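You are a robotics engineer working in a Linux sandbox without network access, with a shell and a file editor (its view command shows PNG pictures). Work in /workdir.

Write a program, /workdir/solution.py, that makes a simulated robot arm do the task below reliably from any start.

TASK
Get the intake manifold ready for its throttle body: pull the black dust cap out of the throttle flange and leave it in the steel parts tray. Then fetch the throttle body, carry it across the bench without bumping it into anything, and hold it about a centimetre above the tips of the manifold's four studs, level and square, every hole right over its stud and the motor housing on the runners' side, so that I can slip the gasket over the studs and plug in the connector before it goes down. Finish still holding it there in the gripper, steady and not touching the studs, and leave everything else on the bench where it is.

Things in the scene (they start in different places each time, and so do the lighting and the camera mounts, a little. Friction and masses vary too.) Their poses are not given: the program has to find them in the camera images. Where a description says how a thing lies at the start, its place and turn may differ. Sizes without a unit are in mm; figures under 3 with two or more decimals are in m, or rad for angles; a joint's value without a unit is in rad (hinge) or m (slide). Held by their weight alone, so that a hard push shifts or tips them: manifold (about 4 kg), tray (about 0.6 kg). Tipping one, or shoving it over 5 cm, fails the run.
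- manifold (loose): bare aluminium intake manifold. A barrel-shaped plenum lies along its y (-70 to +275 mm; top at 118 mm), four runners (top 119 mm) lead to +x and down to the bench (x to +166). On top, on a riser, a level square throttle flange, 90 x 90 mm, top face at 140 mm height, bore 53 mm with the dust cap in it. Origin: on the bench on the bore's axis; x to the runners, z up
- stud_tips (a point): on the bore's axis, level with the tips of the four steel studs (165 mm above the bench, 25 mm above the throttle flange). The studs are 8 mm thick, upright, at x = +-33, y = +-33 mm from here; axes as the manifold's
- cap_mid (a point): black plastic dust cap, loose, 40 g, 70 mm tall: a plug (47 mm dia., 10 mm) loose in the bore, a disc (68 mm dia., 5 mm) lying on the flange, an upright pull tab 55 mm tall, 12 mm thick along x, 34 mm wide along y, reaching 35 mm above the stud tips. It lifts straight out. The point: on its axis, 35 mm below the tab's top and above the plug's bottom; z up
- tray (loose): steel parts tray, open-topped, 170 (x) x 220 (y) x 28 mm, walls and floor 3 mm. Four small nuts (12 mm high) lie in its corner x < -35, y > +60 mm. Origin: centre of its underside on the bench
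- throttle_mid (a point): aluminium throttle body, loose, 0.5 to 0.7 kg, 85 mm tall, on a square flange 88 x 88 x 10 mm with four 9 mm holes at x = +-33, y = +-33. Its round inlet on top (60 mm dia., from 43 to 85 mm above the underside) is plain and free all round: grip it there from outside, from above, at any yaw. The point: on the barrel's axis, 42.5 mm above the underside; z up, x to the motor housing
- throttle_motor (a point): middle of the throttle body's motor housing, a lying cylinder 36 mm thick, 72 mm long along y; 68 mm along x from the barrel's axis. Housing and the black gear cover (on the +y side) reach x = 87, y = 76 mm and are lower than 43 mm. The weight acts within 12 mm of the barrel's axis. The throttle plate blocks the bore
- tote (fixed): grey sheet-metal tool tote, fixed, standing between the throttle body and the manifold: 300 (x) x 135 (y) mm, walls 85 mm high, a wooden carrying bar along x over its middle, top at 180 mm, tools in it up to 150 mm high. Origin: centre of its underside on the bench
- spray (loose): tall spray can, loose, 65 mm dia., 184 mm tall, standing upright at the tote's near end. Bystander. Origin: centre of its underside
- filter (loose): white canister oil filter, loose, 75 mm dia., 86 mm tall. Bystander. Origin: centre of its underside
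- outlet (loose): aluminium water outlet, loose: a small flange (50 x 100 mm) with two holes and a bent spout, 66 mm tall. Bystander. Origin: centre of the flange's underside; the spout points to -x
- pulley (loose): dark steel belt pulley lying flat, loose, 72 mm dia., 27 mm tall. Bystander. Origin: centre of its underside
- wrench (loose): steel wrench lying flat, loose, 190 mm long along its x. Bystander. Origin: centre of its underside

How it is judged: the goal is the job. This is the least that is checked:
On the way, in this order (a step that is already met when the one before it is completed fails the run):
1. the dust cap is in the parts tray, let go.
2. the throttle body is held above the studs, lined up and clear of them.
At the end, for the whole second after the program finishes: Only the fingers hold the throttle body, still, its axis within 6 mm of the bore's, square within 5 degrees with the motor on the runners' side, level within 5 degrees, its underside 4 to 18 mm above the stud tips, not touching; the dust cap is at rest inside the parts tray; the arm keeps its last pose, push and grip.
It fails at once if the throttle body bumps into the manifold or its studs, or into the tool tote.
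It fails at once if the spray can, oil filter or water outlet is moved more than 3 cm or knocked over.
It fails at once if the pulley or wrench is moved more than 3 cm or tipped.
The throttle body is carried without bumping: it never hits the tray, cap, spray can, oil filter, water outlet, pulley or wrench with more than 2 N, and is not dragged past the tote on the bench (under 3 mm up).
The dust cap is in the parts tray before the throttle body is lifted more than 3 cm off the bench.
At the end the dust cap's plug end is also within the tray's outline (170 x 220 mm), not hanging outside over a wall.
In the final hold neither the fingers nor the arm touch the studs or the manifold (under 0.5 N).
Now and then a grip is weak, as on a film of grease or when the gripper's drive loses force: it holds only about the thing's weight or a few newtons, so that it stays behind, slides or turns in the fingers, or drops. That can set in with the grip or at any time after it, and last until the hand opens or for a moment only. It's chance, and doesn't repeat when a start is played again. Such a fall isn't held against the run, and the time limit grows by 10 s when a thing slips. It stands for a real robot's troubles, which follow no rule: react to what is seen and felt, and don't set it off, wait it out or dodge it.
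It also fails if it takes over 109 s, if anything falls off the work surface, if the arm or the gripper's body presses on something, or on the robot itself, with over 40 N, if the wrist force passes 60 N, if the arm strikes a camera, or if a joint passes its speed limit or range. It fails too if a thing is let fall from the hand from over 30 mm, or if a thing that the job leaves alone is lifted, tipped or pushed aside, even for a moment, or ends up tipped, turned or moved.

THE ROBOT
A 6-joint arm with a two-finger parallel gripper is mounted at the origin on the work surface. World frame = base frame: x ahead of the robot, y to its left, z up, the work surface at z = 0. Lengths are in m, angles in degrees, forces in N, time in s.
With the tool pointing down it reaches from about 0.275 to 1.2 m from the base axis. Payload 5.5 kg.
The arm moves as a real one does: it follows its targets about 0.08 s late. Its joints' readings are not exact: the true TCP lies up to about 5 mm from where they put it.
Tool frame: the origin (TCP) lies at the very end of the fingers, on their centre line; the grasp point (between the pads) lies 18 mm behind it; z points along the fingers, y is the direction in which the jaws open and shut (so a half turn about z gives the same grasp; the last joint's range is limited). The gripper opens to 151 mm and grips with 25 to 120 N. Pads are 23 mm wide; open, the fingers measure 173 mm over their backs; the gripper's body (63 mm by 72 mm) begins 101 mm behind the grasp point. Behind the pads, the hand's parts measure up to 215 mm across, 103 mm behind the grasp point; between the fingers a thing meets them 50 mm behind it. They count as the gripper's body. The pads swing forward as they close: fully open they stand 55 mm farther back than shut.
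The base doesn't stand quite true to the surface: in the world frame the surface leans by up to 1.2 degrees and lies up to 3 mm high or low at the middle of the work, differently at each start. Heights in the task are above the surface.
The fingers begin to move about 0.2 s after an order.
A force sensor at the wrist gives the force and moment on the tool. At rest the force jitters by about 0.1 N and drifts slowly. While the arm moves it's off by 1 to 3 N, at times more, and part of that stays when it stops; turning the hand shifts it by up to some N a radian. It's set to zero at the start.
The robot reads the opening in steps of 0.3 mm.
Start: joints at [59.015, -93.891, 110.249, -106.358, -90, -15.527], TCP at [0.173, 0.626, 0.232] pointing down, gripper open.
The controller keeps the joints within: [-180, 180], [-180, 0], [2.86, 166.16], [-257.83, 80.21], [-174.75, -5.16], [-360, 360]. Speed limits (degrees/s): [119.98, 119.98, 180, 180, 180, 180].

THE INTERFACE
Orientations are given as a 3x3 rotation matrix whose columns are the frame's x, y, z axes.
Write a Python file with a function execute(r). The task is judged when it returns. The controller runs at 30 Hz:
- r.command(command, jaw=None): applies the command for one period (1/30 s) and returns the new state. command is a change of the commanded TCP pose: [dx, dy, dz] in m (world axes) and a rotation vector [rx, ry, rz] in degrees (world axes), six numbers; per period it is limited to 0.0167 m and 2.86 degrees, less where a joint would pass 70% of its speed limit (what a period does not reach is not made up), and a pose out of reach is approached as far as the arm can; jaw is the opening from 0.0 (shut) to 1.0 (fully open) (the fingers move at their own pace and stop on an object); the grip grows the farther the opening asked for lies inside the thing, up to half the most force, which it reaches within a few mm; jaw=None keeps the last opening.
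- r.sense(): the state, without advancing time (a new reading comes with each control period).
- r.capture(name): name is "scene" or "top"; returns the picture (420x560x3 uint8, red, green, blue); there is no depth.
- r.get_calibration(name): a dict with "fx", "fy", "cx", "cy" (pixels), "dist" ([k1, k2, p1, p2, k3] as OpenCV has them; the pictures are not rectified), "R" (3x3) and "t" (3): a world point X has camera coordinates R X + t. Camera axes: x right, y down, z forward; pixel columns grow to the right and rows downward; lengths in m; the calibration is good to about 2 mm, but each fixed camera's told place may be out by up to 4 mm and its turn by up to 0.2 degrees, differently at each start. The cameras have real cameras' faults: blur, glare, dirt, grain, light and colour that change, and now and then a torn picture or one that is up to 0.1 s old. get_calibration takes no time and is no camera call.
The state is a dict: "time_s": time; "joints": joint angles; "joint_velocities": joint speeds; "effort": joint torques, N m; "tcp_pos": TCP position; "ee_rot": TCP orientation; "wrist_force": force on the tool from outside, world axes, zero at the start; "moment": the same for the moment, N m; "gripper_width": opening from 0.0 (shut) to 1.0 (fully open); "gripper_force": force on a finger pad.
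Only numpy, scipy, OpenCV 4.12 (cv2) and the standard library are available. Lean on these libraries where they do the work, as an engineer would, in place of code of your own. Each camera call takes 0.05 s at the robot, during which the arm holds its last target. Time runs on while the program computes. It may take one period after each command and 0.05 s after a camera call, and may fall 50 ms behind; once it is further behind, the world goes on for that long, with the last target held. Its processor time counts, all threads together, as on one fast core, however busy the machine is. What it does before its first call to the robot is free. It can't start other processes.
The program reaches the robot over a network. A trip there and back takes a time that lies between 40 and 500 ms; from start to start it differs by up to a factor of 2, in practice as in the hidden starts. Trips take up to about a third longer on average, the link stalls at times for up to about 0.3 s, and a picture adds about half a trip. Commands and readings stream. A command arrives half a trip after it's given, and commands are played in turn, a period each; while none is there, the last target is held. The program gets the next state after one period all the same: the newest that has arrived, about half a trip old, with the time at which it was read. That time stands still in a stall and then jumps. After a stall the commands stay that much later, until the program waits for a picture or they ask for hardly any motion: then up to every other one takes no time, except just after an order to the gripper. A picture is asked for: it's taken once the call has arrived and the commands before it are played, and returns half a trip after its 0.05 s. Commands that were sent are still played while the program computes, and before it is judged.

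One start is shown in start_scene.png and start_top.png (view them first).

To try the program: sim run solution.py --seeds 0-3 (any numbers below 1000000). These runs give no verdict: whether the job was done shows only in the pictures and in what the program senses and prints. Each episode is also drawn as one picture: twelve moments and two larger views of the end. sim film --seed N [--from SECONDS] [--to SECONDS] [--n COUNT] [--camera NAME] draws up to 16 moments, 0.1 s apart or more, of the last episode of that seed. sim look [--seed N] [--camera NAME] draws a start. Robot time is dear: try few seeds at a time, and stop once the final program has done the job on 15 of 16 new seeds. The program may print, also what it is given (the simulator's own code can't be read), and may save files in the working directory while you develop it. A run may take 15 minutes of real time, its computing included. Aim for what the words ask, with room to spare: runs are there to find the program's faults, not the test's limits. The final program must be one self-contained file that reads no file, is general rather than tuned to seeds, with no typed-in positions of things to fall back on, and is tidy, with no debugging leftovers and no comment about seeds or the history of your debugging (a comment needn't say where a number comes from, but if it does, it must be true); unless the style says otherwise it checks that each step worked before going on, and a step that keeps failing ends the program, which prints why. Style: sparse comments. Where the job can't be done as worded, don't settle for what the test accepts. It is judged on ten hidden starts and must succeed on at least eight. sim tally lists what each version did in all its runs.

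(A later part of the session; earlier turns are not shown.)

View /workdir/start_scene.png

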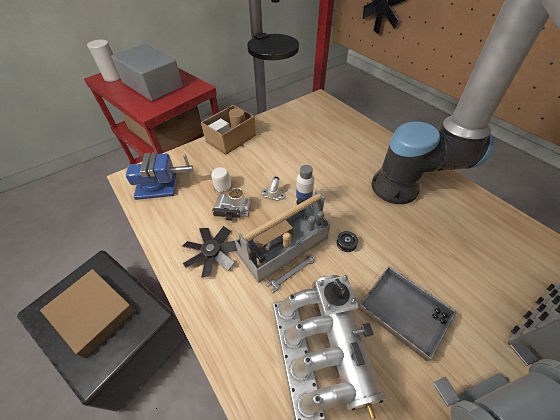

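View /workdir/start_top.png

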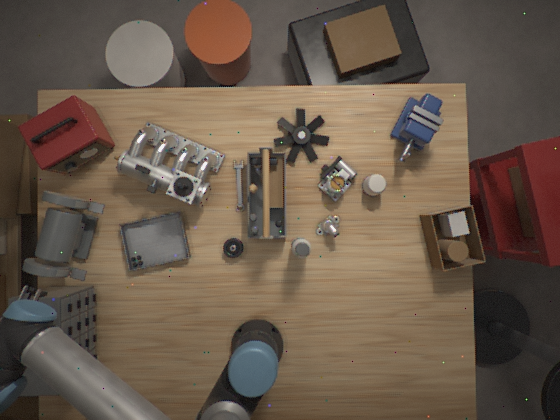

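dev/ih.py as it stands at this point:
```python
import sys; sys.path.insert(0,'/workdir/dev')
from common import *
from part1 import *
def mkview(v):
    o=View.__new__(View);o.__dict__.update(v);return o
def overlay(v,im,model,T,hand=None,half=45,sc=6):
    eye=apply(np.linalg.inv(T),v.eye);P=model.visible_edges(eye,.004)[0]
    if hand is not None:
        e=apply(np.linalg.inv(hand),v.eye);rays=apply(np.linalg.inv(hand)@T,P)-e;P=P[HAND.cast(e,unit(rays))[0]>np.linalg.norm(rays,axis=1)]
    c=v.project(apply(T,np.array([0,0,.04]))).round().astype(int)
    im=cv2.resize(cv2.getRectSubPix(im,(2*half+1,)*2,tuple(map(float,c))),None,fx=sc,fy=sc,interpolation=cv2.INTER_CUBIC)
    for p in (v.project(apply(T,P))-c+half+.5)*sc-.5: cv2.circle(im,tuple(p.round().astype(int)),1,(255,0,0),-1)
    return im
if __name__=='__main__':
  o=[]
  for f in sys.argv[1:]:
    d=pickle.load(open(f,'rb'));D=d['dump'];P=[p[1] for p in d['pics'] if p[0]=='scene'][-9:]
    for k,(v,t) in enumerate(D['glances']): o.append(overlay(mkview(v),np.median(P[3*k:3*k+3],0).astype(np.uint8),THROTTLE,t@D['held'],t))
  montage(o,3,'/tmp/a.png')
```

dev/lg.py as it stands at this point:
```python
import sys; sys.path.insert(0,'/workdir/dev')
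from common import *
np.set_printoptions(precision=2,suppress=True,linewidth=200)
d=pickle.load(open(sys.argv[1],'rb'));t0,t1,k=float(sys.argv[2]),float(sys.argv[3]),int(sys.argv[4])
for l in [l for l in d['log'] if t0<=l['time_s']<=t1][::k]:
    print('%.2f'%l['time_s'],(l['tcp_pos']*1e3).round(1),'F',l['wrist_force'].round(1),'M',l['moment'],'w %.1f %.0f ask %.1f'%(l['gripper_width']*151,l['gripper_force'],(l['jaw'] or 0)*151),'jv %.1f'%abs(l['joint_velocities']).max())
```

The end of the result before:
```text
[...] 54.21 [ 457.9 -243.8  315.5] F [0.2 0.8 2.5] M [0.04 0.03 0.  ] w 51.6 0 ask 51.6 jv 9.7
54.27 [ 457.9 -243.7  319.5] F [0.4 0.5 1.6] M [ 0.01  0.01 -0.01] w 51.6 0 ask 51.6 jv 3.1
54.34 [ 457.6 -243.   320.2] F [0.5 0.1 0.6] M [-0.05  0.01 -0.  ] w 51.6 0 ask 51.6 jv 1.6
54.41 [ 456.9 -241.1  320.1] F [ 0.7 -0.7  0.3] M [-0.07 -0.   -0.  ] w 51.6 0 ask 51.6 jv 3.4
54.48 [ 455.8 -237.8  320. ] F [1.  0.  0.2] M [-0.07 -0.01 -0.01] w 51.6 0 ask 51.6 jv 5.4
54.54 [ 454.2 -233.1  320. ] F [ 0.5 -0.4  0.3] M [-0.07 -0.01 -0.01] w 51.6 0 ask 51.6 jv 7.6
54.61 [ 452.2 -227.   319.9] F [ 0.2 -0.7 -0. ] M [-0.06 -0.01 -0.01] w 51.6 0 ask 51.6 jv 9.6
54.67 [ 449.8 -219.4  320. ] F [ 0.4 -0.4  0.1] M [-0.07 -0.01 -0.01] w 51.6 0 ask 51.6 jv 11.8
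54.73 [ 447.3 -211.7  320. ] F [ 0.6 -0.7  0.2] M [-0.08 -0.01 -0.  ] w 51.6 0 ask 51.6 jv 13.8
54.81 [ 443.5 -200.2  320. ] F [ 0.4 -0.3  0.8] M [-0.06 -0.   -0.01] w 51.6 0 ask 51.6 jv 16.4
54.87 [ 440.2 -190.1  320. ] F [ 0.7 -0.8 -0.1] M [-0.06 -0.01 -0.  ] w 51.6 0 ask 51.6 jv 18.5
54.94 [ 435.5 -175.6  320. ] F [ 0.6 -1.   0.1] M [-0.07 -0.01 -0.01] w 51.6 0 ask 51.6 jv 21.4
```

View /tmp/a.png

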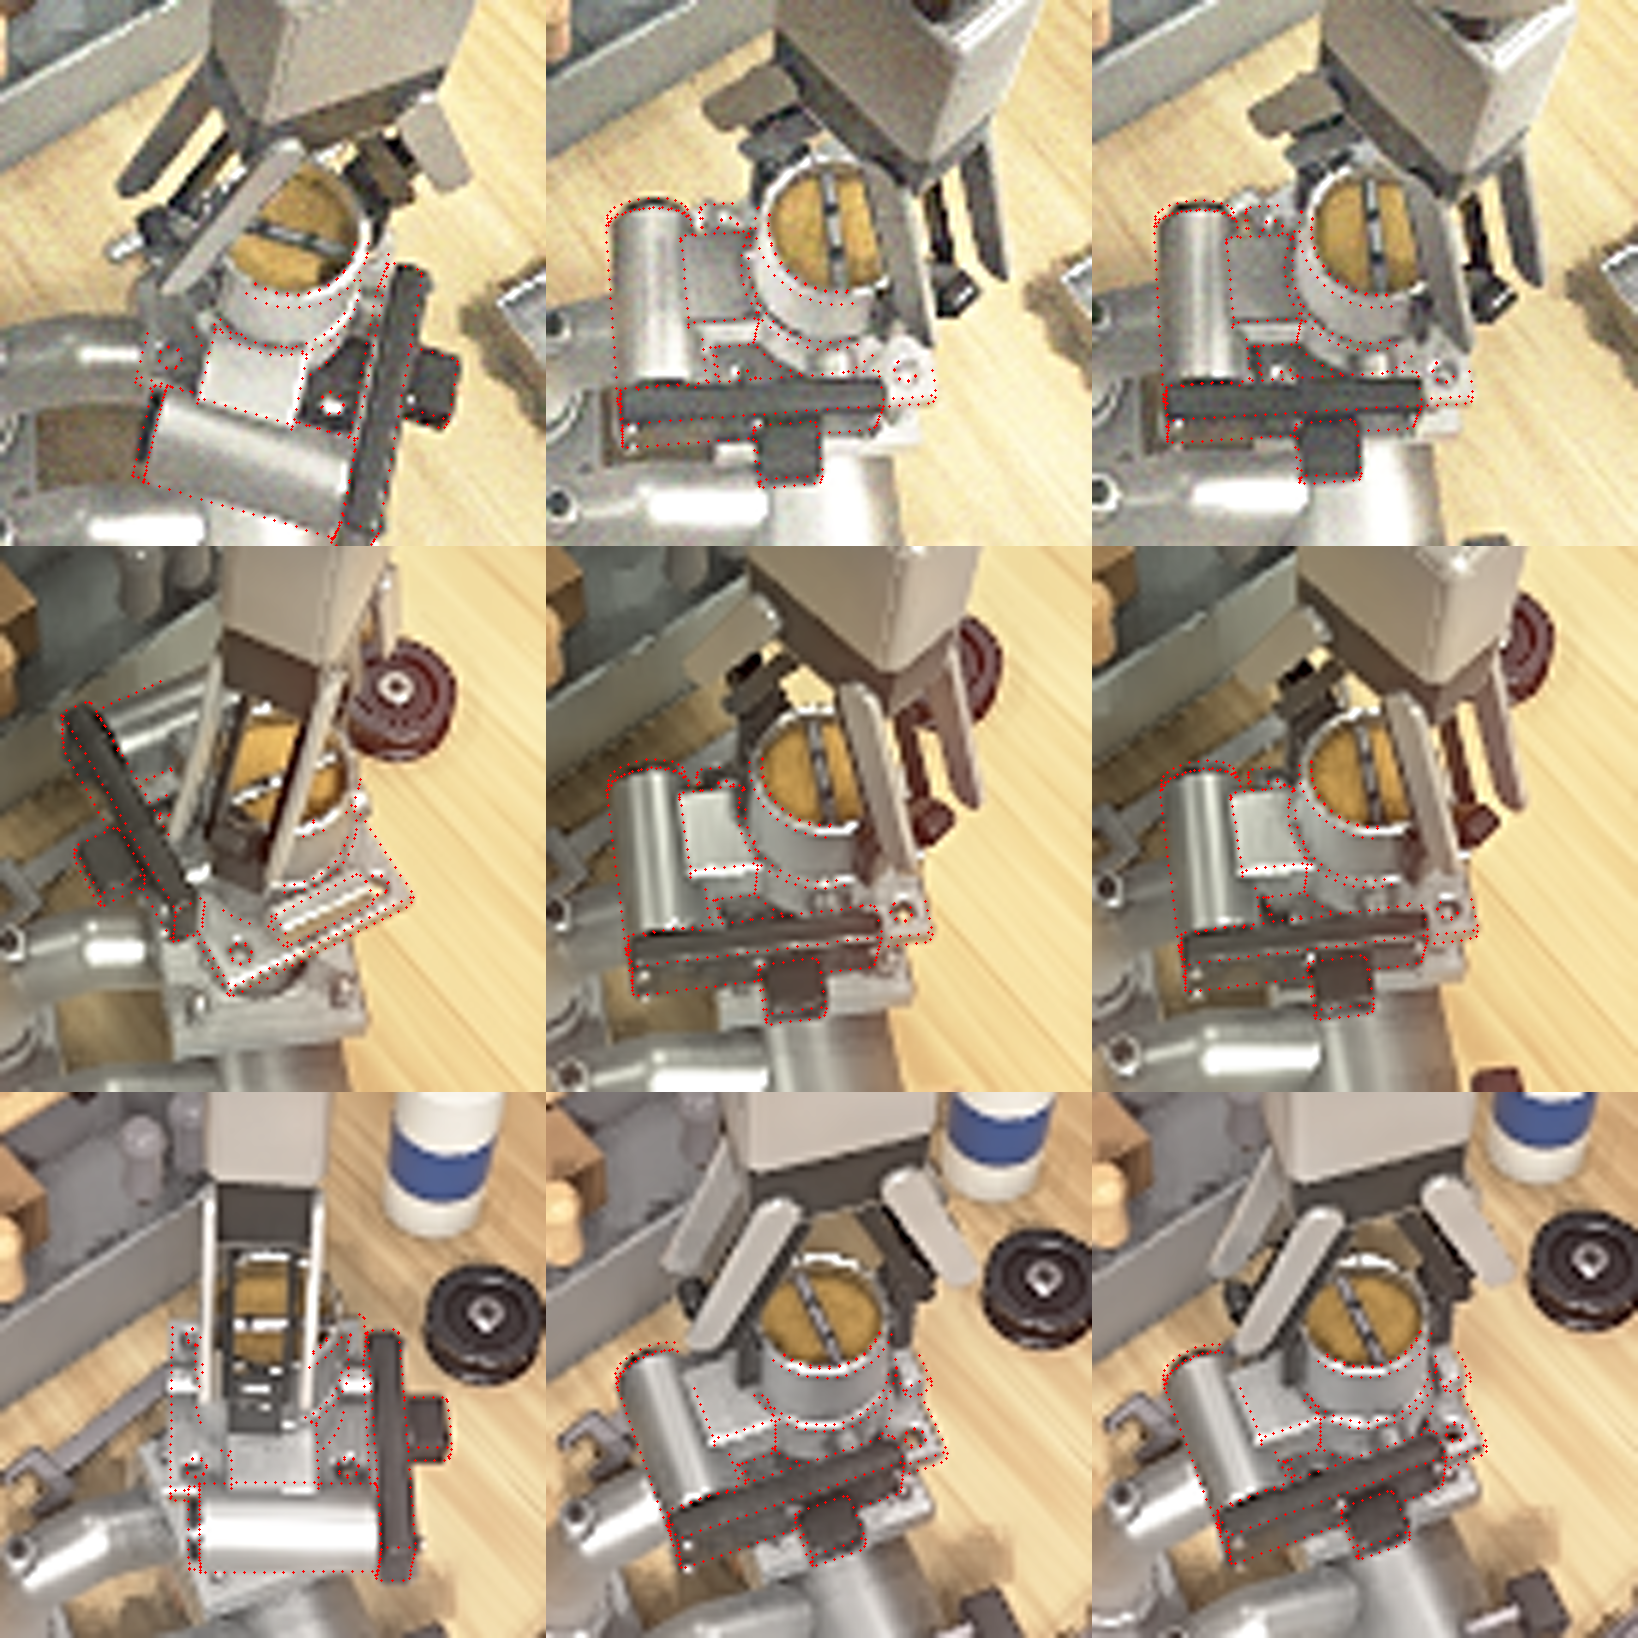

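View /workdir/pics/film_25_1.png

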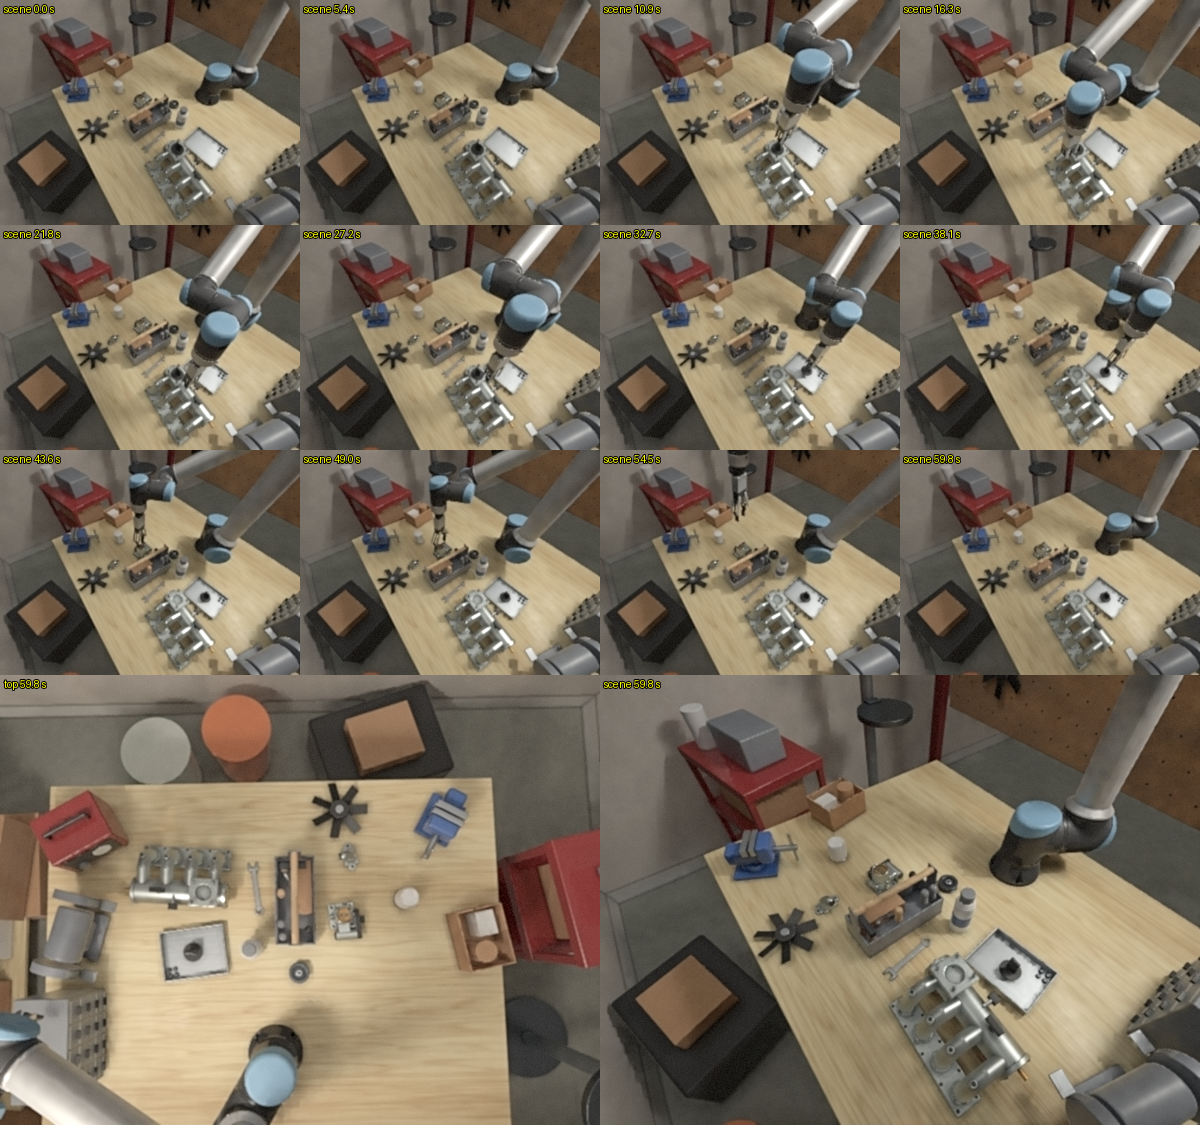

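```bash
cd /workdir; cat > dev/truth.py <<'E'

_present=Job.present
def present(self,held):
    _present(self,held);arm=self.arm;held=self.dump['held'];p0=arm.position.copy();T0=arm.tool
    G=[]
    for a in (0,60,120,180,-60,-120):
        if a==-60: arm.move_tool(self.place_for(held,.04,np.radians(60)))
        arm.move_tool(self.place_for(held,.04,np.radians(a)));G.append(self.glance())
    self.dump['glances']+=G
    arm.move_tool(self.place_for(held,.04));arm.move_tool(self.place_for(held,HOLD_GAP))
    arm.settle();z0=arm.tool[2,3];c=arm.touch(-UP,.03,lead=.001);print('TRUE GAP',(z0-c[2])/MM, (arm.tool@held-self.manifold)[2,3]/MM)
    arm.watch=None;arm.move(arm.position-.0012*UP);arm.wait(.3)
    for w in np.arange(58,80,.7):arm.step(opening=w*MM)
    arm.wait(.5);arm.rise_to(.35);arm.move(np.r_[self.home[0][:2],.35],self.home[1])
    for n in('top','scene'):
        v=self.look(n);T,s=fit([v],THROTTLE,self.manifold@pose(STUD_TIPS*UP),(.01,.01,0,0,0,.1),spacing=.003);D=np.linalg.inv(self.manifold)@T
        print('REST',n,(D[:2,3]/MM).round(1),np.degrees(yaw_of(D)).round(1),round(s,2))
Job.present=present
E
cat dev/part1.py dev/part2.py dev/truth.py dev/logwrap.py > dev/e2.py; sim run dev/e2.py --seeds 0; sim run dev/e2.py --seeds 3-5
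```

```text
seed 0: ran (88.28 s, 3.63 s of it while the program computed)
  peaks (forces smoothed over 0.04 s; joint_speed as a share of its limit): {'wrist_N': 26.71, 'joint_speed': 0.49}
  printed:
    DBG flange [0.6335 0.2373 0.0036] -31.2 [array([-7.6, -5. ,  0. ]), array([ 1.9, -0.7,  0. ])] 21.0667
    DBG capgrip True 0.009595709549071617 59.67174589633942 [-0.5 -0.5  6.7]
    DBG tray 0.0023956575831117002 30.6
    DBG tb [ 0.407  -0.2384 -0.0014] dz -3.4 [array([0.6, 0.6]), array([-1.2, -1.2])] yaw [85.  47.9] 40.55
    DBG grip True 0.058352287798408495 61.4297267049551 [-1.5  4.2 14.8]
    DBG weight [-0.2  0.1 -6.7] [-0.02   0.079 -0.001]
    DBG free [5.5 0.  0.2] [-0.1  2.  -0.8] 0.174 [ 0.015  0.075 -0.009] 52.0583
    DBG firm [ 4. -0.  0.] [-0.   0.  -0.7] 0.189 [ 0.015  0.075 -0.009] 52.0583
    DBG last [ 3.3 -0.   1.2] [ 0.  -0.6  0.1] 0.165 [ 0.016  0.081 -0.008] 54.125
    TRUE GAP 11.724674976762383 163.9365499354577
    REST top [-0.6 -9. ] 1.2 0.23
    REST scene [3.5 9. ] 2.0 0.21
    data/r_215645014.pkl
seed 0 drawn, picture: /workdir/pics/film_26_0.png
1 run
seed 3: ran (105.46 s, 3.02 s of it while the program computed)
  peaks (forces smoothed over 0.04 s; joint_speed as a share of its limit): {'wrist_N': 29.09, 'joint_speed': 0.43}
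  printed:
    DBG flange [ 0.6137  0.1014 -0.0016] -14.9 [array([-3.4, -0.3,  0. ]), array([-2.1, -2.3,  0. ])] 27.3417
    DBG capgrip True 0.009595709549071617 60.00678199343383 [-1.5  0.1  6.3]
    DBG tray -0.0005876852086079687 38.7667
    DBG tb [ 0.5425 -0.3588 -0.0054] dz 1.3 [array([-0. , -0.5]), array([0.1, 1. ])] yaw [115.   30.3] 49.7
    DBG grip True 0.05861163129973475 61.69456489384174 [-3.6  1.1 10. ]
    DBG weight [ 0.3 -0.1 -6. ] [-0.031  0.013 -0.   ]
    DBG free [4.5 0.  2.4] [0.  0.5 0.7] 0.232 [ 0.     0.039 -0.   ] 61.9333
    DBG firm [4.9 0.  0. ] [ 0. -0.  1.] 0.228 [ 0.     0.039 -0.   ] 61.9333
    DBG last [5.7 0.  1.1] [0.  0.8 1.2] 0.208 [-0.009  0.048  0.003] 64.575
    TRUE GAP 12.125747134273002 163.6281231542356
    REST top [-0.2 -1.1] 0.4 0.19
    REST scene [0. 0.] 0.8 0.25
    data/r_215760367.pkl
seed 4: stopped at 99.39 s: the program stopped with an error, or used up its computing time (99.39 s, 2.71 s of it while the program computed)
  peaks (forces smoothed over 0.04 s; joint_speed as a share of its limit): {'wrist_N': 32.1, 'joint_speed': 0.43}
  printed:
    Traceback (most recent call last):
      File "/workdir/dev/e2.py", line 678, in execute
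        try: j.run()
             ~~~~~^^
      File "/workdir/dev/e2.py", line 638, in run
        self.present(self.pick_throttle(self.first))
        ~~~~~~~~~~~~^^^^^^^^^^^^^^^^^^^^^^^^^^^^^^^^
      File "/workdir/dev/e2.py", line 656, in present
        arm.settle();z0=arm.tool[2,3];c=arm.touch(-UP,.03,lead=.001);print('TRUE GAP',(z0-c[2])/MM, (arm.tool@held-self.manifold)[2,3]/MM)
                                                                                          ~^^^
    TypeError: 'NoneType' object is not subscriptable
    DBG flange [ 0.5969  0.1637 -0.0016] -29.0 [array([-3.2, -5. ,  0. ]), array([ 2.2, -0.8,  0. ])] 24.6583
    DBG capgrip True 0.009595709549071617 59.5675091072917 [-0.3 -0.   4.9]
    DBG tray -0.006878238529828669 36.9
    DBG tb [ 0.5383 -0.3343  0.001 ] dz -5.6 [array([-0.3,  1.7]), array([ 0.6, -3.3])] yaw [ -10.  -160.4] 49.1667
    DBG grip True 0.058352287798408495 63.26256712549366 [-0.4  1.   6.9]
    DBG weight [ 0.  -0.3 -5.1] [ 0.071  0.006 -0.007]
    DBG free [ 0.7 -0.  -1.2] [-0.   0.5  0.5] 0.171 [-0.013  0.086  0.   ] 61.2583
    DBG firm [ 0.1 -0.   0. ] [-0.  -0.   0.7] 0.168 [-0.013  0.086  0.   ] 61.2583
    DBG last [ 0.6 -0.  -0.3] [0.  0.4 0.2] 0.193 [-0.016  0.081  0.002] 63.775
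    data/r_215760413.pkl
seed 5: ran (32.68 s, 2.73 s of it while the program computed)
  peaks (forces smoothed over 0.04 s; joint_speed as a share of its limit): {'wrist_N': 11.88, 'joint_speed': 0.33}
  printed:
    DBG flange [0.5797 0.2658 0.0026] -23.4 [array([-3.3, -3.6,  0. ]), array([-1.6,  0.3,  0. ])] 23.9583
    DBG capgrip True 0.009595709549071617 59.57336890453007 [-0.1 -0.4  4.9]
    Stopped: Slip('it left the fingers')
    data/r_215760419.pkl
seed 3 drawn, picture: /workdir/pics/film_29_3.png
seed 4 drawn, picture: /workdir/pics/film_29_4.png
seed 5 drawn, picture: /workdir/pics/film_29_5.png
3 run
```

```bash
cd /workdir; cat > dev/pg.py <<'E'
import sys; sys.path.insert(0,'/workdir/dev')
from ih import *
np.set_printoptions(precision=1,suppress=True)
for f in sys.argv[1:]:
    d=pickle.load(open(f,'rb'));D=d['dump'];print(f);A=[];b=[]
    for v,t in D['glances']:
        T0=t@D['first'];T,s=fit([mkview(v)],THROTTLE,T0,(.012,.012,0,0,0,.1),spacing=.003,hand=t);e=(T-T0)[:3,3]/MM
        print('yaw %5.0f'%np.degrees(yaw_of(t)),'world',e[:2],'tool',(t[:3,:3].T@e)[:2],'dyaw %.1f'%np.degrees(wrap(yaw_of(T)-yaw_of(T0))),round(s,2))
        A.append(np.c_[np.eye(2),t[:2,:2]]);b.append(e[:2])
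    A=np.vstack(A);b=np.hstack(b);x=np.linalg.lstsq(A,b)[0];print('world bias, tool offset',x,'rms',np.std(A@x-b).round(2))
E
python3 dev/pg.py data/r_215645014.pkl data/r_215760367.pkl data/r_215760413.pkl; python3 dev/lg.py data/r_215760419.pkl 25.5 29.5 2;  python3 dev/lg.py data/r_215760413.pkl 88 100 10; sim film --seed 0 --from 79 --to 86 --n 12
```

View /workdir/pics/film_29_5.png

View /workdir/pics/film_26_0.png

```text
data/r_215645014.pkl
yaw    76 world [-1.6  4.1] tool [ 3.6 -2.5] dyaw -0.5 0.23
yaw     6 world [3.5 1.8] tool [ 3.6 -1.4] dyaw -0.3 0.17
yaw     5 world [3.3 2.4] tool [ 3.6 -2.1] dyaw -1.1 0.18
yaw     5 world [3.6 1.9] tool [ 3.7 -1.5] dyaw 0.2 0.17
yaw    65 world [-1.3  4.5] tool [ 3.6 -3.1] dyaw -1.0 0.22
yaw   125 world [-2.5  4.2] tool [4.9 0.4] dyaw 0.9 0.17
yaw  -175 world [-1.  -1.9] tool [ 1.2 -1.8] dyaw 1.6 0.13
yaw   -55 world [ 3.3 -3.1] tool [ 4.4 -0.9] dyaw -0.6 0.18
yaw  -115 world [-1.7 -3. ] tool [3.4 0.3] dyaw -0.2 0.13
world bias, tool offset [-0.1  0.5  3.5 -1.3] rms 0.99
data/r_215760367.pkl
yaw   140 world [-1.9  4.1] tool [4.1 1.9] dyaw -0.5 0.26
yaw    70 world [2.  4.3] tool [4.8 0.4] dyaw -0.5 0.21
yaw    71 world [1.9 4.6] tool [5.  0.3] dyaw -0.5 0.21
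yaw    71 world [1.7 4.5] tool [4.8 0.1] dyaw -0.5 0.21
yaw   131 world [-1.   4.1] tool [3.8 1.9] dyaw 0.1 0.3
yaw  -169 world [-3.  -0.2] tool [3.  0.4] dyaw -0.9 0.21
yaw  -109 world [-1.1 -2.7] tool [2.9 0.1] dyaw 1.0 0.15
yaw    11 world [4.8 0.4] tool [4.8 0.5] dyaw -0.9 0.19
yaw   -49 world [ 2.  -4.6] tool [4.7 1.5] dyaw 0.9 0.2
world bias, tool offset [0.5 0.5 4.1 0.7] rms 0.59
data/r_215760413.pkl
yaw    51 world [-0.7 -0.5] tool [-0.8 -0.2] dyaw -0.1 0.13
yaw   121 world [-0.7  0.6] tool [ 0.9 -0.3] dyaw -0.7 0.21
yaw   122 world [-0.6  0.3] tool [ 0.6 -0.3] dyaw -0.1 0.2
yaw   122 world [-0.8  0.4] tool [ 0.8 -0.5] dyaw -0.4 0.22
yaw  -178 world [-2.4  0.6] tool [2.4 0.7] dyaw -0.4 0.26
yaw  -118 world [-3.6 -1.5] tool [3.  2.5] dyaw -1.6 0.21
yaw   -58 world [-1.9 -1.4] tool [0.1 2.3] dyaw 0.0 0.13
yaw    62 world [-0.6 -0.7] tool [-0.8 -0.2] dyaw -0.6 0.15
yaw     2 world [-0.5 -1.3] tool [-0.5  1.3] dyaw 0.5 0.17
world bias, tool offset [-1.6 -0.6  0.7  1. ] rms 0.37
25.52 [579.7 265.7 214.6] F [ 0.2 -0.1  0.1] M [-0.    0.02  0.01] w 31.9 0 ask 32.0 jv 0.9
25.59 [579.8 265.8 213.5] F [-0.1 -0.1  0.7] M [-0.    0.01  0.01] w 31.9 0 ask 32.0 jv 3.2
25.65 [579.8 265.8 211.3] F [ 0.5 -0.   0.7] M [-0.01  0.01  0.01] w 31.9 0 ask 32.0 jv 5.6
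25.73 [579.9 265.8 206.5] F [0.6 0.3 0.8] M [-0.    0.02  0.01] w 31.9 0 ask 32.0 jv 8.2
25.79 [579.8 265.8 200.9] F [ 0.2 -0.6  0.5] M [-0.01  0.01  0.01] w 31.9 0 ask 32.0 jv 9.8
25.86 [579.8 265.8 194.6] F [ 0.6 -0.   0.6] M [-0.    0.01 -0.  ] w 31.9 0 ask 32.0 jv 10.5
25.93 [579.7 265.8 188.1] F [ 0.   0.2 -0. ] M [-0.01  0.01  0.01] w 31.9 0 ask 32.0 jv 10.4
25.99 [579.6 265.8 182. ] F [ 0.3 -0.3 -0.4] M [-0.01 -0.    0.01] w 31.9 0 ask 30.4 jv 9.2
26.06 [579.5 265.8 176.8] F [-0.2 -0.2 -0.1] M [-0.    0.01  0.01] w 31.9 0 ask 27.4 jv 7.3
26.12 [579.5 265.8 173. ] F [-0.2 -0.1 -0.6] M [-0.01 -0.01  0.02] w 31.9 0 ask 24.4 jv 4.8
26.19 [579.4 265.7 171. ] F [ 0.  -0.2 -0.3] M [-0.01  0.02  0.01] w 31.9 0 ask 21.4 jv 1.8
26.26 [579.5 265.8 170.5] F [ 0.1 -0.2  0. ] M [-0.01  0.01  0.01] w 31.9 0 ask 18.4 jv 0.5
26.32 [579.6 265.8 170.5] F [ 0.2 -0.2  0.1] M [-0.    0.    0.01] w 31.9 0 ask 15.4 jv 0.1
26.39 [579.6 265.8 170.6] F [ 0.3 -0.2  0.1] M [-0.01  0.    0.  ] w 31.9 0 ask 12.4 jv 0.1
26.46 [579.6 265.8 170.6] F [ 0.4 -0.1  0.2] M [-0.03 -0.05  0.01] w 29.0 0 ask 9.4 jv 0.1
26.52 [579.7 265.8 170.6] F [ 0.2 -0.3  0. ] M [0.   0.07 0.01] w 26.2 0 ask 6.4 jv 0.1
26.58 [579.7 265.8 170.6] F [ 0.3 -0.1  0.1] M [-0.   -0.    0.01] w 23.3 0 ask 3.4 jv 0.1
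26.66 [579.7 265.8 170.6] F [ 0.3 -0.3  0.2] M [-0.02  0.01  0.02] w 20.0 0 ask 3.4 jv 0.1
26.73 [579.7 265.8 170.6] F [ 0.2 -0.3  0.1] M [-0.    0.    0.01] w 17.1 0 ask 3.4 jv 0.1
26.78 [579.7 265.8 170.6] F [ 0.3 -0.1  0.2] M [-0.   -0.03  0.01] w 14.3 0 ask 3.4 jv 0.1
26.86 [579.8 265.8 170.8] F [ 0.5 -0.1  2.7] M [0.03 0.15 0.01] w 11.4 15 ask 3.4 jv 0.3
26.93 [580.  265.8 171.1] F [ 0.  -0.3  5.2] M [-0.17  0.23  0.01] w 9.6 57 ask 3.4 jv 0.1
26.99 [580.  265.8 171.1] F [-0.1 -0.5  5.1] M [-0.15  0.23  0.01] w 9.6 60 ask 3.4 jv 0.1
27.06 [580.  265.8 171.1] F [-0.1 -0.6  5.1] M [-0.17  0.19  0.02] w 9.6 60 ask 3.4 jv 0.1
27.12 [580.  265.8 171. ] F [0.2 0.  0.9] M [ 0.02 -0.05  0.  ] w 11.2 24 ask 3.4 jv 0.3
27.18 [579.8 265.8 170.8] F [ 0.3 -0.   0.3] M [ 0.01 -0.05 -0.  ] w 11.9 2 ask 3.4 jv 0.3
27.26 [579.7 265.8 170.7] F [ 0.3 -0.3  0.2] M [ 0.   -0.03  0.01] w 11.9 2 ask 3.4 jv 0.1
27.32 [579.6 265.8 170.7] F [ 0.3  0.1 -0.4] M [ 0.01 -0.02  0.  ] w 11.9 1 ask 3.4 jv 0.9
27.39 [579.4 265.7 172.2] F [ 0.1  0.  -1.5] M [-0.01 -0.   -0.  ] w 11.9 1 ask 3.4 jv 4.7
27.46 [579.4 265.7 176.1] F [ 0.8 -0.2 -1.4] M [-0.02 -0.02  0.  ] w 11.9 1 ask 3.4 jv 8.8
27.52 [579.4 265.7 182.4] F [ 0.   0.1 -0.8] M [0.02 0.   0.  ] w 11.9 1 ask 3.4 jv 12.1
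27.59 [579.4 265.7 190.7] F [ 0.3 -0.7 -0.8] M [-0.01 -0.01  0.01] w 11.9 1 ask 3.4 jv 14.7
27.66 [579.5 265.8 200.2] F [-0.2 -0.4  0.3] M [ 0.02  0.06 -0.  ] w 11.9 1 ask 3.4 jv 15.6
27.72 [579.6 265.8 208.8] F [-0.2 -0.4 -0. ] M [-0. -0. -0.] w 4.4 0 ask 3.4 jv 15.9
27.79 [579.7 265.8 219.6] F [-0.3 -0.2  0.2] M [ 0.   -0.    0.01] w 3.4 0 ask 3.4 jv 14.5
27.85 [579.8 265.8 227.1] F [ 0.  -0.5  0.2] M [-0.02 -0.    0.02] w 3.4 0 ask 3.4 jv 12.4
27.93 [579.9 265.8 234.6] F [0.6 0.5 0.9] M [-0.    0.01  0.01] w 3.4 0 ask 3.4 jv 8.6
27.99 [579.9 265.8 238.9] F [ 0.5 -0.2  1.3] M [ 0. -0. -0.] w 3.4 0 ask 3.4 jv 4.7
28.06 [579.8 265.8 241.4] F [-0.3 -0.  -0.7] M [0.   0.01 0.  ] w 3.4 0 ask 3.4 jv 5.7
28.12 [579.4 265.7 245.9] F [-0.2 -0.2 -1.6] M [-0.01  0.01  0.01] w 3.4 0 ask 3.4 jv 11.0
28.19 [579.3 265.7 254.3] F [-0.2  0.5 -1.1] M [-0.01  0.    0.01] w 3.4 0 ask 3.4 jv 16.3
28.25 [579.4 265.7 264.4] F [ 0.4  0.5 -1. ] M [ 0.01 -0.01  0.01] w 3.4 0 ask 3.4 jv 19.6
28.32 [579.5 265.8 277.7] F [ 0.8 -0.  -0.3] M [-0.   -0.01  0.  ] w 3.4 0 ask 3.4 jv 21.1
28.39 [579.7 265.8 293. ] F [ 0.7 -0.   0.5] M [-0.01  0.01  0.01] w 3.4 0 ask 3.4 jv 19.8
28.45 [579.9 265.8 303.6] F [ 0.6 -0.3  0.8] M [-0.01  0.    0.01] w 3.4 0 ask 3.4 jv 16.8
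28.52 [580.  265.8 314. ] F [-0.1  0.1  1.7] M [-0.    0.01  0.01] w 3.4 0 ask 3.4 jv 10.5
28.58 [580.  265.9 318.6] F [ 0.  -0.1  1.9] M [-0.01  0.    0.01] w 3.4 0 ask 3.4 jv 4.8
28.66 [579.5 266.3 320.2] F [ 0.7 -0.7  0.2] M [-0.11 -0.1   0.  ] w 3.4 0 ask 3.4 jv 1.4
28.73 [577.4 267.9 320.1] F [ 0.7 -1.   0.1] M [-0.12 -0.12  0.  ] w 3.4 0 ask 3.4 jv 4.0
28.79 [573.7 271.1 320. ] F [ 0.2 -1.   0. ] M [-0.14 -0.14  0.  ] w 3.4 0 ask 3.4 jv 6.8
28.86 [568.1 276.  319.9] F [ 0.9 -0.9 -0.1] M [-0.14 -0.14  0.01] w 3.4 0 ask 3.4 jv 9.5
28.93 [560.8 282.5 319.9] F [ 0.8 -1.5 -0.3] M [-0.13 -0.13  0.01] w 3.4 0 ask 3.4 jv 12.5
28.99 [551.8 290.6 319.9] F [ 1.1 -0.8 -0.6] M [-0.12 -0.12  0.01] w 3.4 0 ask 3.4 jv 15.2
29.06 [541.1 300.1 319.9] F [ 1.3 -1.2 -1. ] M [-0.13 -0.11  0.01] w 3.4 0 ask 3.4 jv 18.1
29.12 [528.9 311.  320. ] F [ 0.8 -0.6 -0.9] M [-0.09 -0.11 -0.  ] w 3.4 0 ask 3.4 jv 21.0
29.18 [517.  321.5 320. ] F [-0.5 -1.3 -0.3] M [-0.1 -0.1  0. ] w 3.4 0 ask 3.4 jv 23.4
29.26 [500.3 336.4 320. ] F [ 0.4 -0.2 -0.2] M [-0.08 -0.09  0.01] w 3.4 0 ask 3.4 jv 26.4
29.32 [484.3 350.7 320. ] F [ 0.4 -0.4  0.1] M [-0.08 -0.08  0.01] w 3.4 0 ask 3.4 jv 29.2
29.39 [467.2 365.9 320. ] F [ 0.  -1.2 -0.5] M [-0.07 -0.06  0.02] w 3.4 0 ask 3.4 jv 31.6
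29.46 [449.2 381.8 320. ] F [ 0.  -0.4  0.3] M [-0.06 -0.04  0.01] w 3.4 0 ask 3.4 jv 33.8
88.02 [596.3 163.9 245.4] F [ 0.4 -0.4 -5.4] M [-0.02  0.08 -0.  ] w 58.4 64 ask 51.6 jv 23.1
88.34 [596.7 163.9 241.2] F [ 0.6  0.1 -3.2] M [-0.02  0.06  0.  ] w 58.4 64 ask 51.6 jv 8.8
88.67 [596.  163.9 216.7] F [ 0.4 -0.3 -5.4] M [-0.01  0.08 -0.  ] w 58.4 64 ask 51.6 jv 0.7
89.02 [596.3 163.9 216.9] F [ 0.5 -0.2 -5.3] M [-0.01  0.09  0.  ] w 58.4 64 ask 51.6 jv 0.1
89.33 [596.3 163.9 216.9] F [ 0.7 -0.3 -5.3] M [-0.01  0.08  0.  ] w 58.4 64 ask 51.6 jv 0.3
89.67 [596.3 163.9 215.8] F [ 0.7 -0.2 -5.4] M [-0.01  0.08  0.  ] w 58.4 64 ask 51.6 jv 0.3
90.00 [596.3 163.9 214.8] F [ 0.6  0.  -5.3] M [-0.    0.08 -0.  ] w 58.4 64 ask 51.6 jv 0.2
90.34 [596.3 163.9 213.8] F [ 0.5 -0.2 -5.4] M [-0.01  0.08  0.  ] w 58.4 64 ask 51.6 jv 0.3
90.68 [596.3 163.9 212.8] F [ 0.4 -0.2 -5.5] M [-0.01  0.08  0.  ] w 58.4 64 ask 51.6 jv 0.3
91.01 [596.3 163.9 211.9] F [ 0.3 -0.1 -5.5] M [-0.01  0.08  0.  ] w 58.4 64 ask 51.6 jv 0.2
91.34 [596.3 163.9 210.9] F [ 0.7 -0.1 -5.5] M [-0.    0.08 -0.  ] w 58.4 64 ask 51.6 jv 0.3
91.68 [596.3 163.9 209.9] F [ 0.6 -0.2 -5.4] M [-0.01  0.09  0.  ] w 58.4 64 ask 51.6 jv 0.2
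92.01 [596.3 163.9 208.9] F [ 0.6 -0.  -5.3] M [-0.01  0.08  0.01] w 58.4 64 ask 51.6 jv 0.2
92.34 [596.3 163.9 207.9] F [ 0.5 -0.3 -5.3] M [-0.01  0.08  0.  ] w 58.4 64 ask 51.6 jv 0.3
92.68 [596.3 163.9 207. ] F [ 0.3 -0.3 -5. ] M [-0.01  0.09 -0.  ] w 58.4 64 ask 51.6 jv 0.2
93.01 [596.3 163.9 206. ] F [ 0.3 -0.3 -5.2] M [-0.02  0.09  0.  ] w 58.4 64 ask 51.6 jv 0.5
93.35 [596.3 163.9 205. ] F [ 0.3 -0.3 -5.3] M [-0.01  0.08  0.01] w 58.4 64 ask 51.6 jv 0.3
93.68 [596.3 163.9 204. ] F [ 0.2 -0.4 -5.4] M [-0.02  0.1  -0.  ] w 58.4 64 ask 51.6 jv 0.3
94.02 [596.3 163.9 203.1] F [ 0.3 -0.3 -5.3] M [-0.01  0.09 -0.  ] w 58.4 64 ask 51.6 jv 0.3
94.34 [596.3 163.9 202.1] F [ 0.3 -0.1 -5.2] M [ 0.    0.09 -0.01] w 58.4 64 ask 51.6 jv 0.4
94.68 [596.3 163.9 201.1] F [ 0.5 -0.2 -5.1] M [-0.01  0.08  0.  ] w 58.4 64 ask 51.6 jv 0.3
95.02 [596.3 163.9 200.2] F [ 0.6 -0.2 -5.2] M [-0.01  0.09 -0.  ] w 58.4 64 ask 51.6 jv 0.4
95.33 [596.3 163.9 199.2] F [ 0.6 -0.4 -5.2] M [-0.02  0.08 -0.  ] w 58.4 64 ask 51.6 jv 0.2
95.68 [596.3 163.9 198.2] F [ 0.5 -0.5 -5.3] M [-0.02  0.07 -0.  ] w 58.4 64 ask 51.6 jv 0.3
96.01 [596.3 163.9 197.3] F [ 0.6 -0.3 -5.4] M [-0.01  0.08  0.  ] w 58.4 64 ask 51.6 jv 0.4
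96.35 [596.3 163.9 196.3] F [ 0.5 -0.3 -5.2] M [-0.02  0.08 -0.  ] w 58.4 64 ask 51.6 jv 0.4
96.68 [596.3 163.9 195.3] F [ 0.8 -0.1 -5.1] M [-0.01  0.08  0.01] w 58.4 64 ask 51.6 jv 0.3
97.02 [596.3 163.9 194.4] F [ 0.6 -0.3 -5.4] M [-0.02  0.08  0.  ] w 58.4 64 ask 51.6 jv 0.3
97.34 [596.3 163.9 193.4] F [ 0.4 -0.2 -5.4] M [-0.02  0.08  0.  ] w 58.4 64 ask 51.6 jv 0.3
97.68 [596.2 163.9 192.4] F [ 0.5 -0.4 -5.2] M [-0.02  0.09 -0.  ] w 58.4 64 ask 51.6 jv 0.3
98.01 [596.2 163.9 191.5] F [ 0.8 -0.4 -5.2] M [-0.02  0.09 -0.  ] w 58.4 64 ask 51.6 jv 0.3
98.34 [596.2 163.9 190.5] F [ 0.5 -0.3 -5.1] M [-0.02  0.08 -0.  ] w 58.4 64 ask 51.6 jv 0.3
98.67 [596.3 163.9 189.6] F [ 0.7 -0.6 -5.3] M [-0.02  0.08  0.  ] w 58.4 64 ask 51.6 jv 0.5
99.01 [596.3 163.9 188.6] F [ 0.5 -0.3 -5.1] M [-0.01  0.08 -0.  ] w 58.4 64 ask 51.6 jv 0.3
picture: /workdir/pics/part_0_0.png
```

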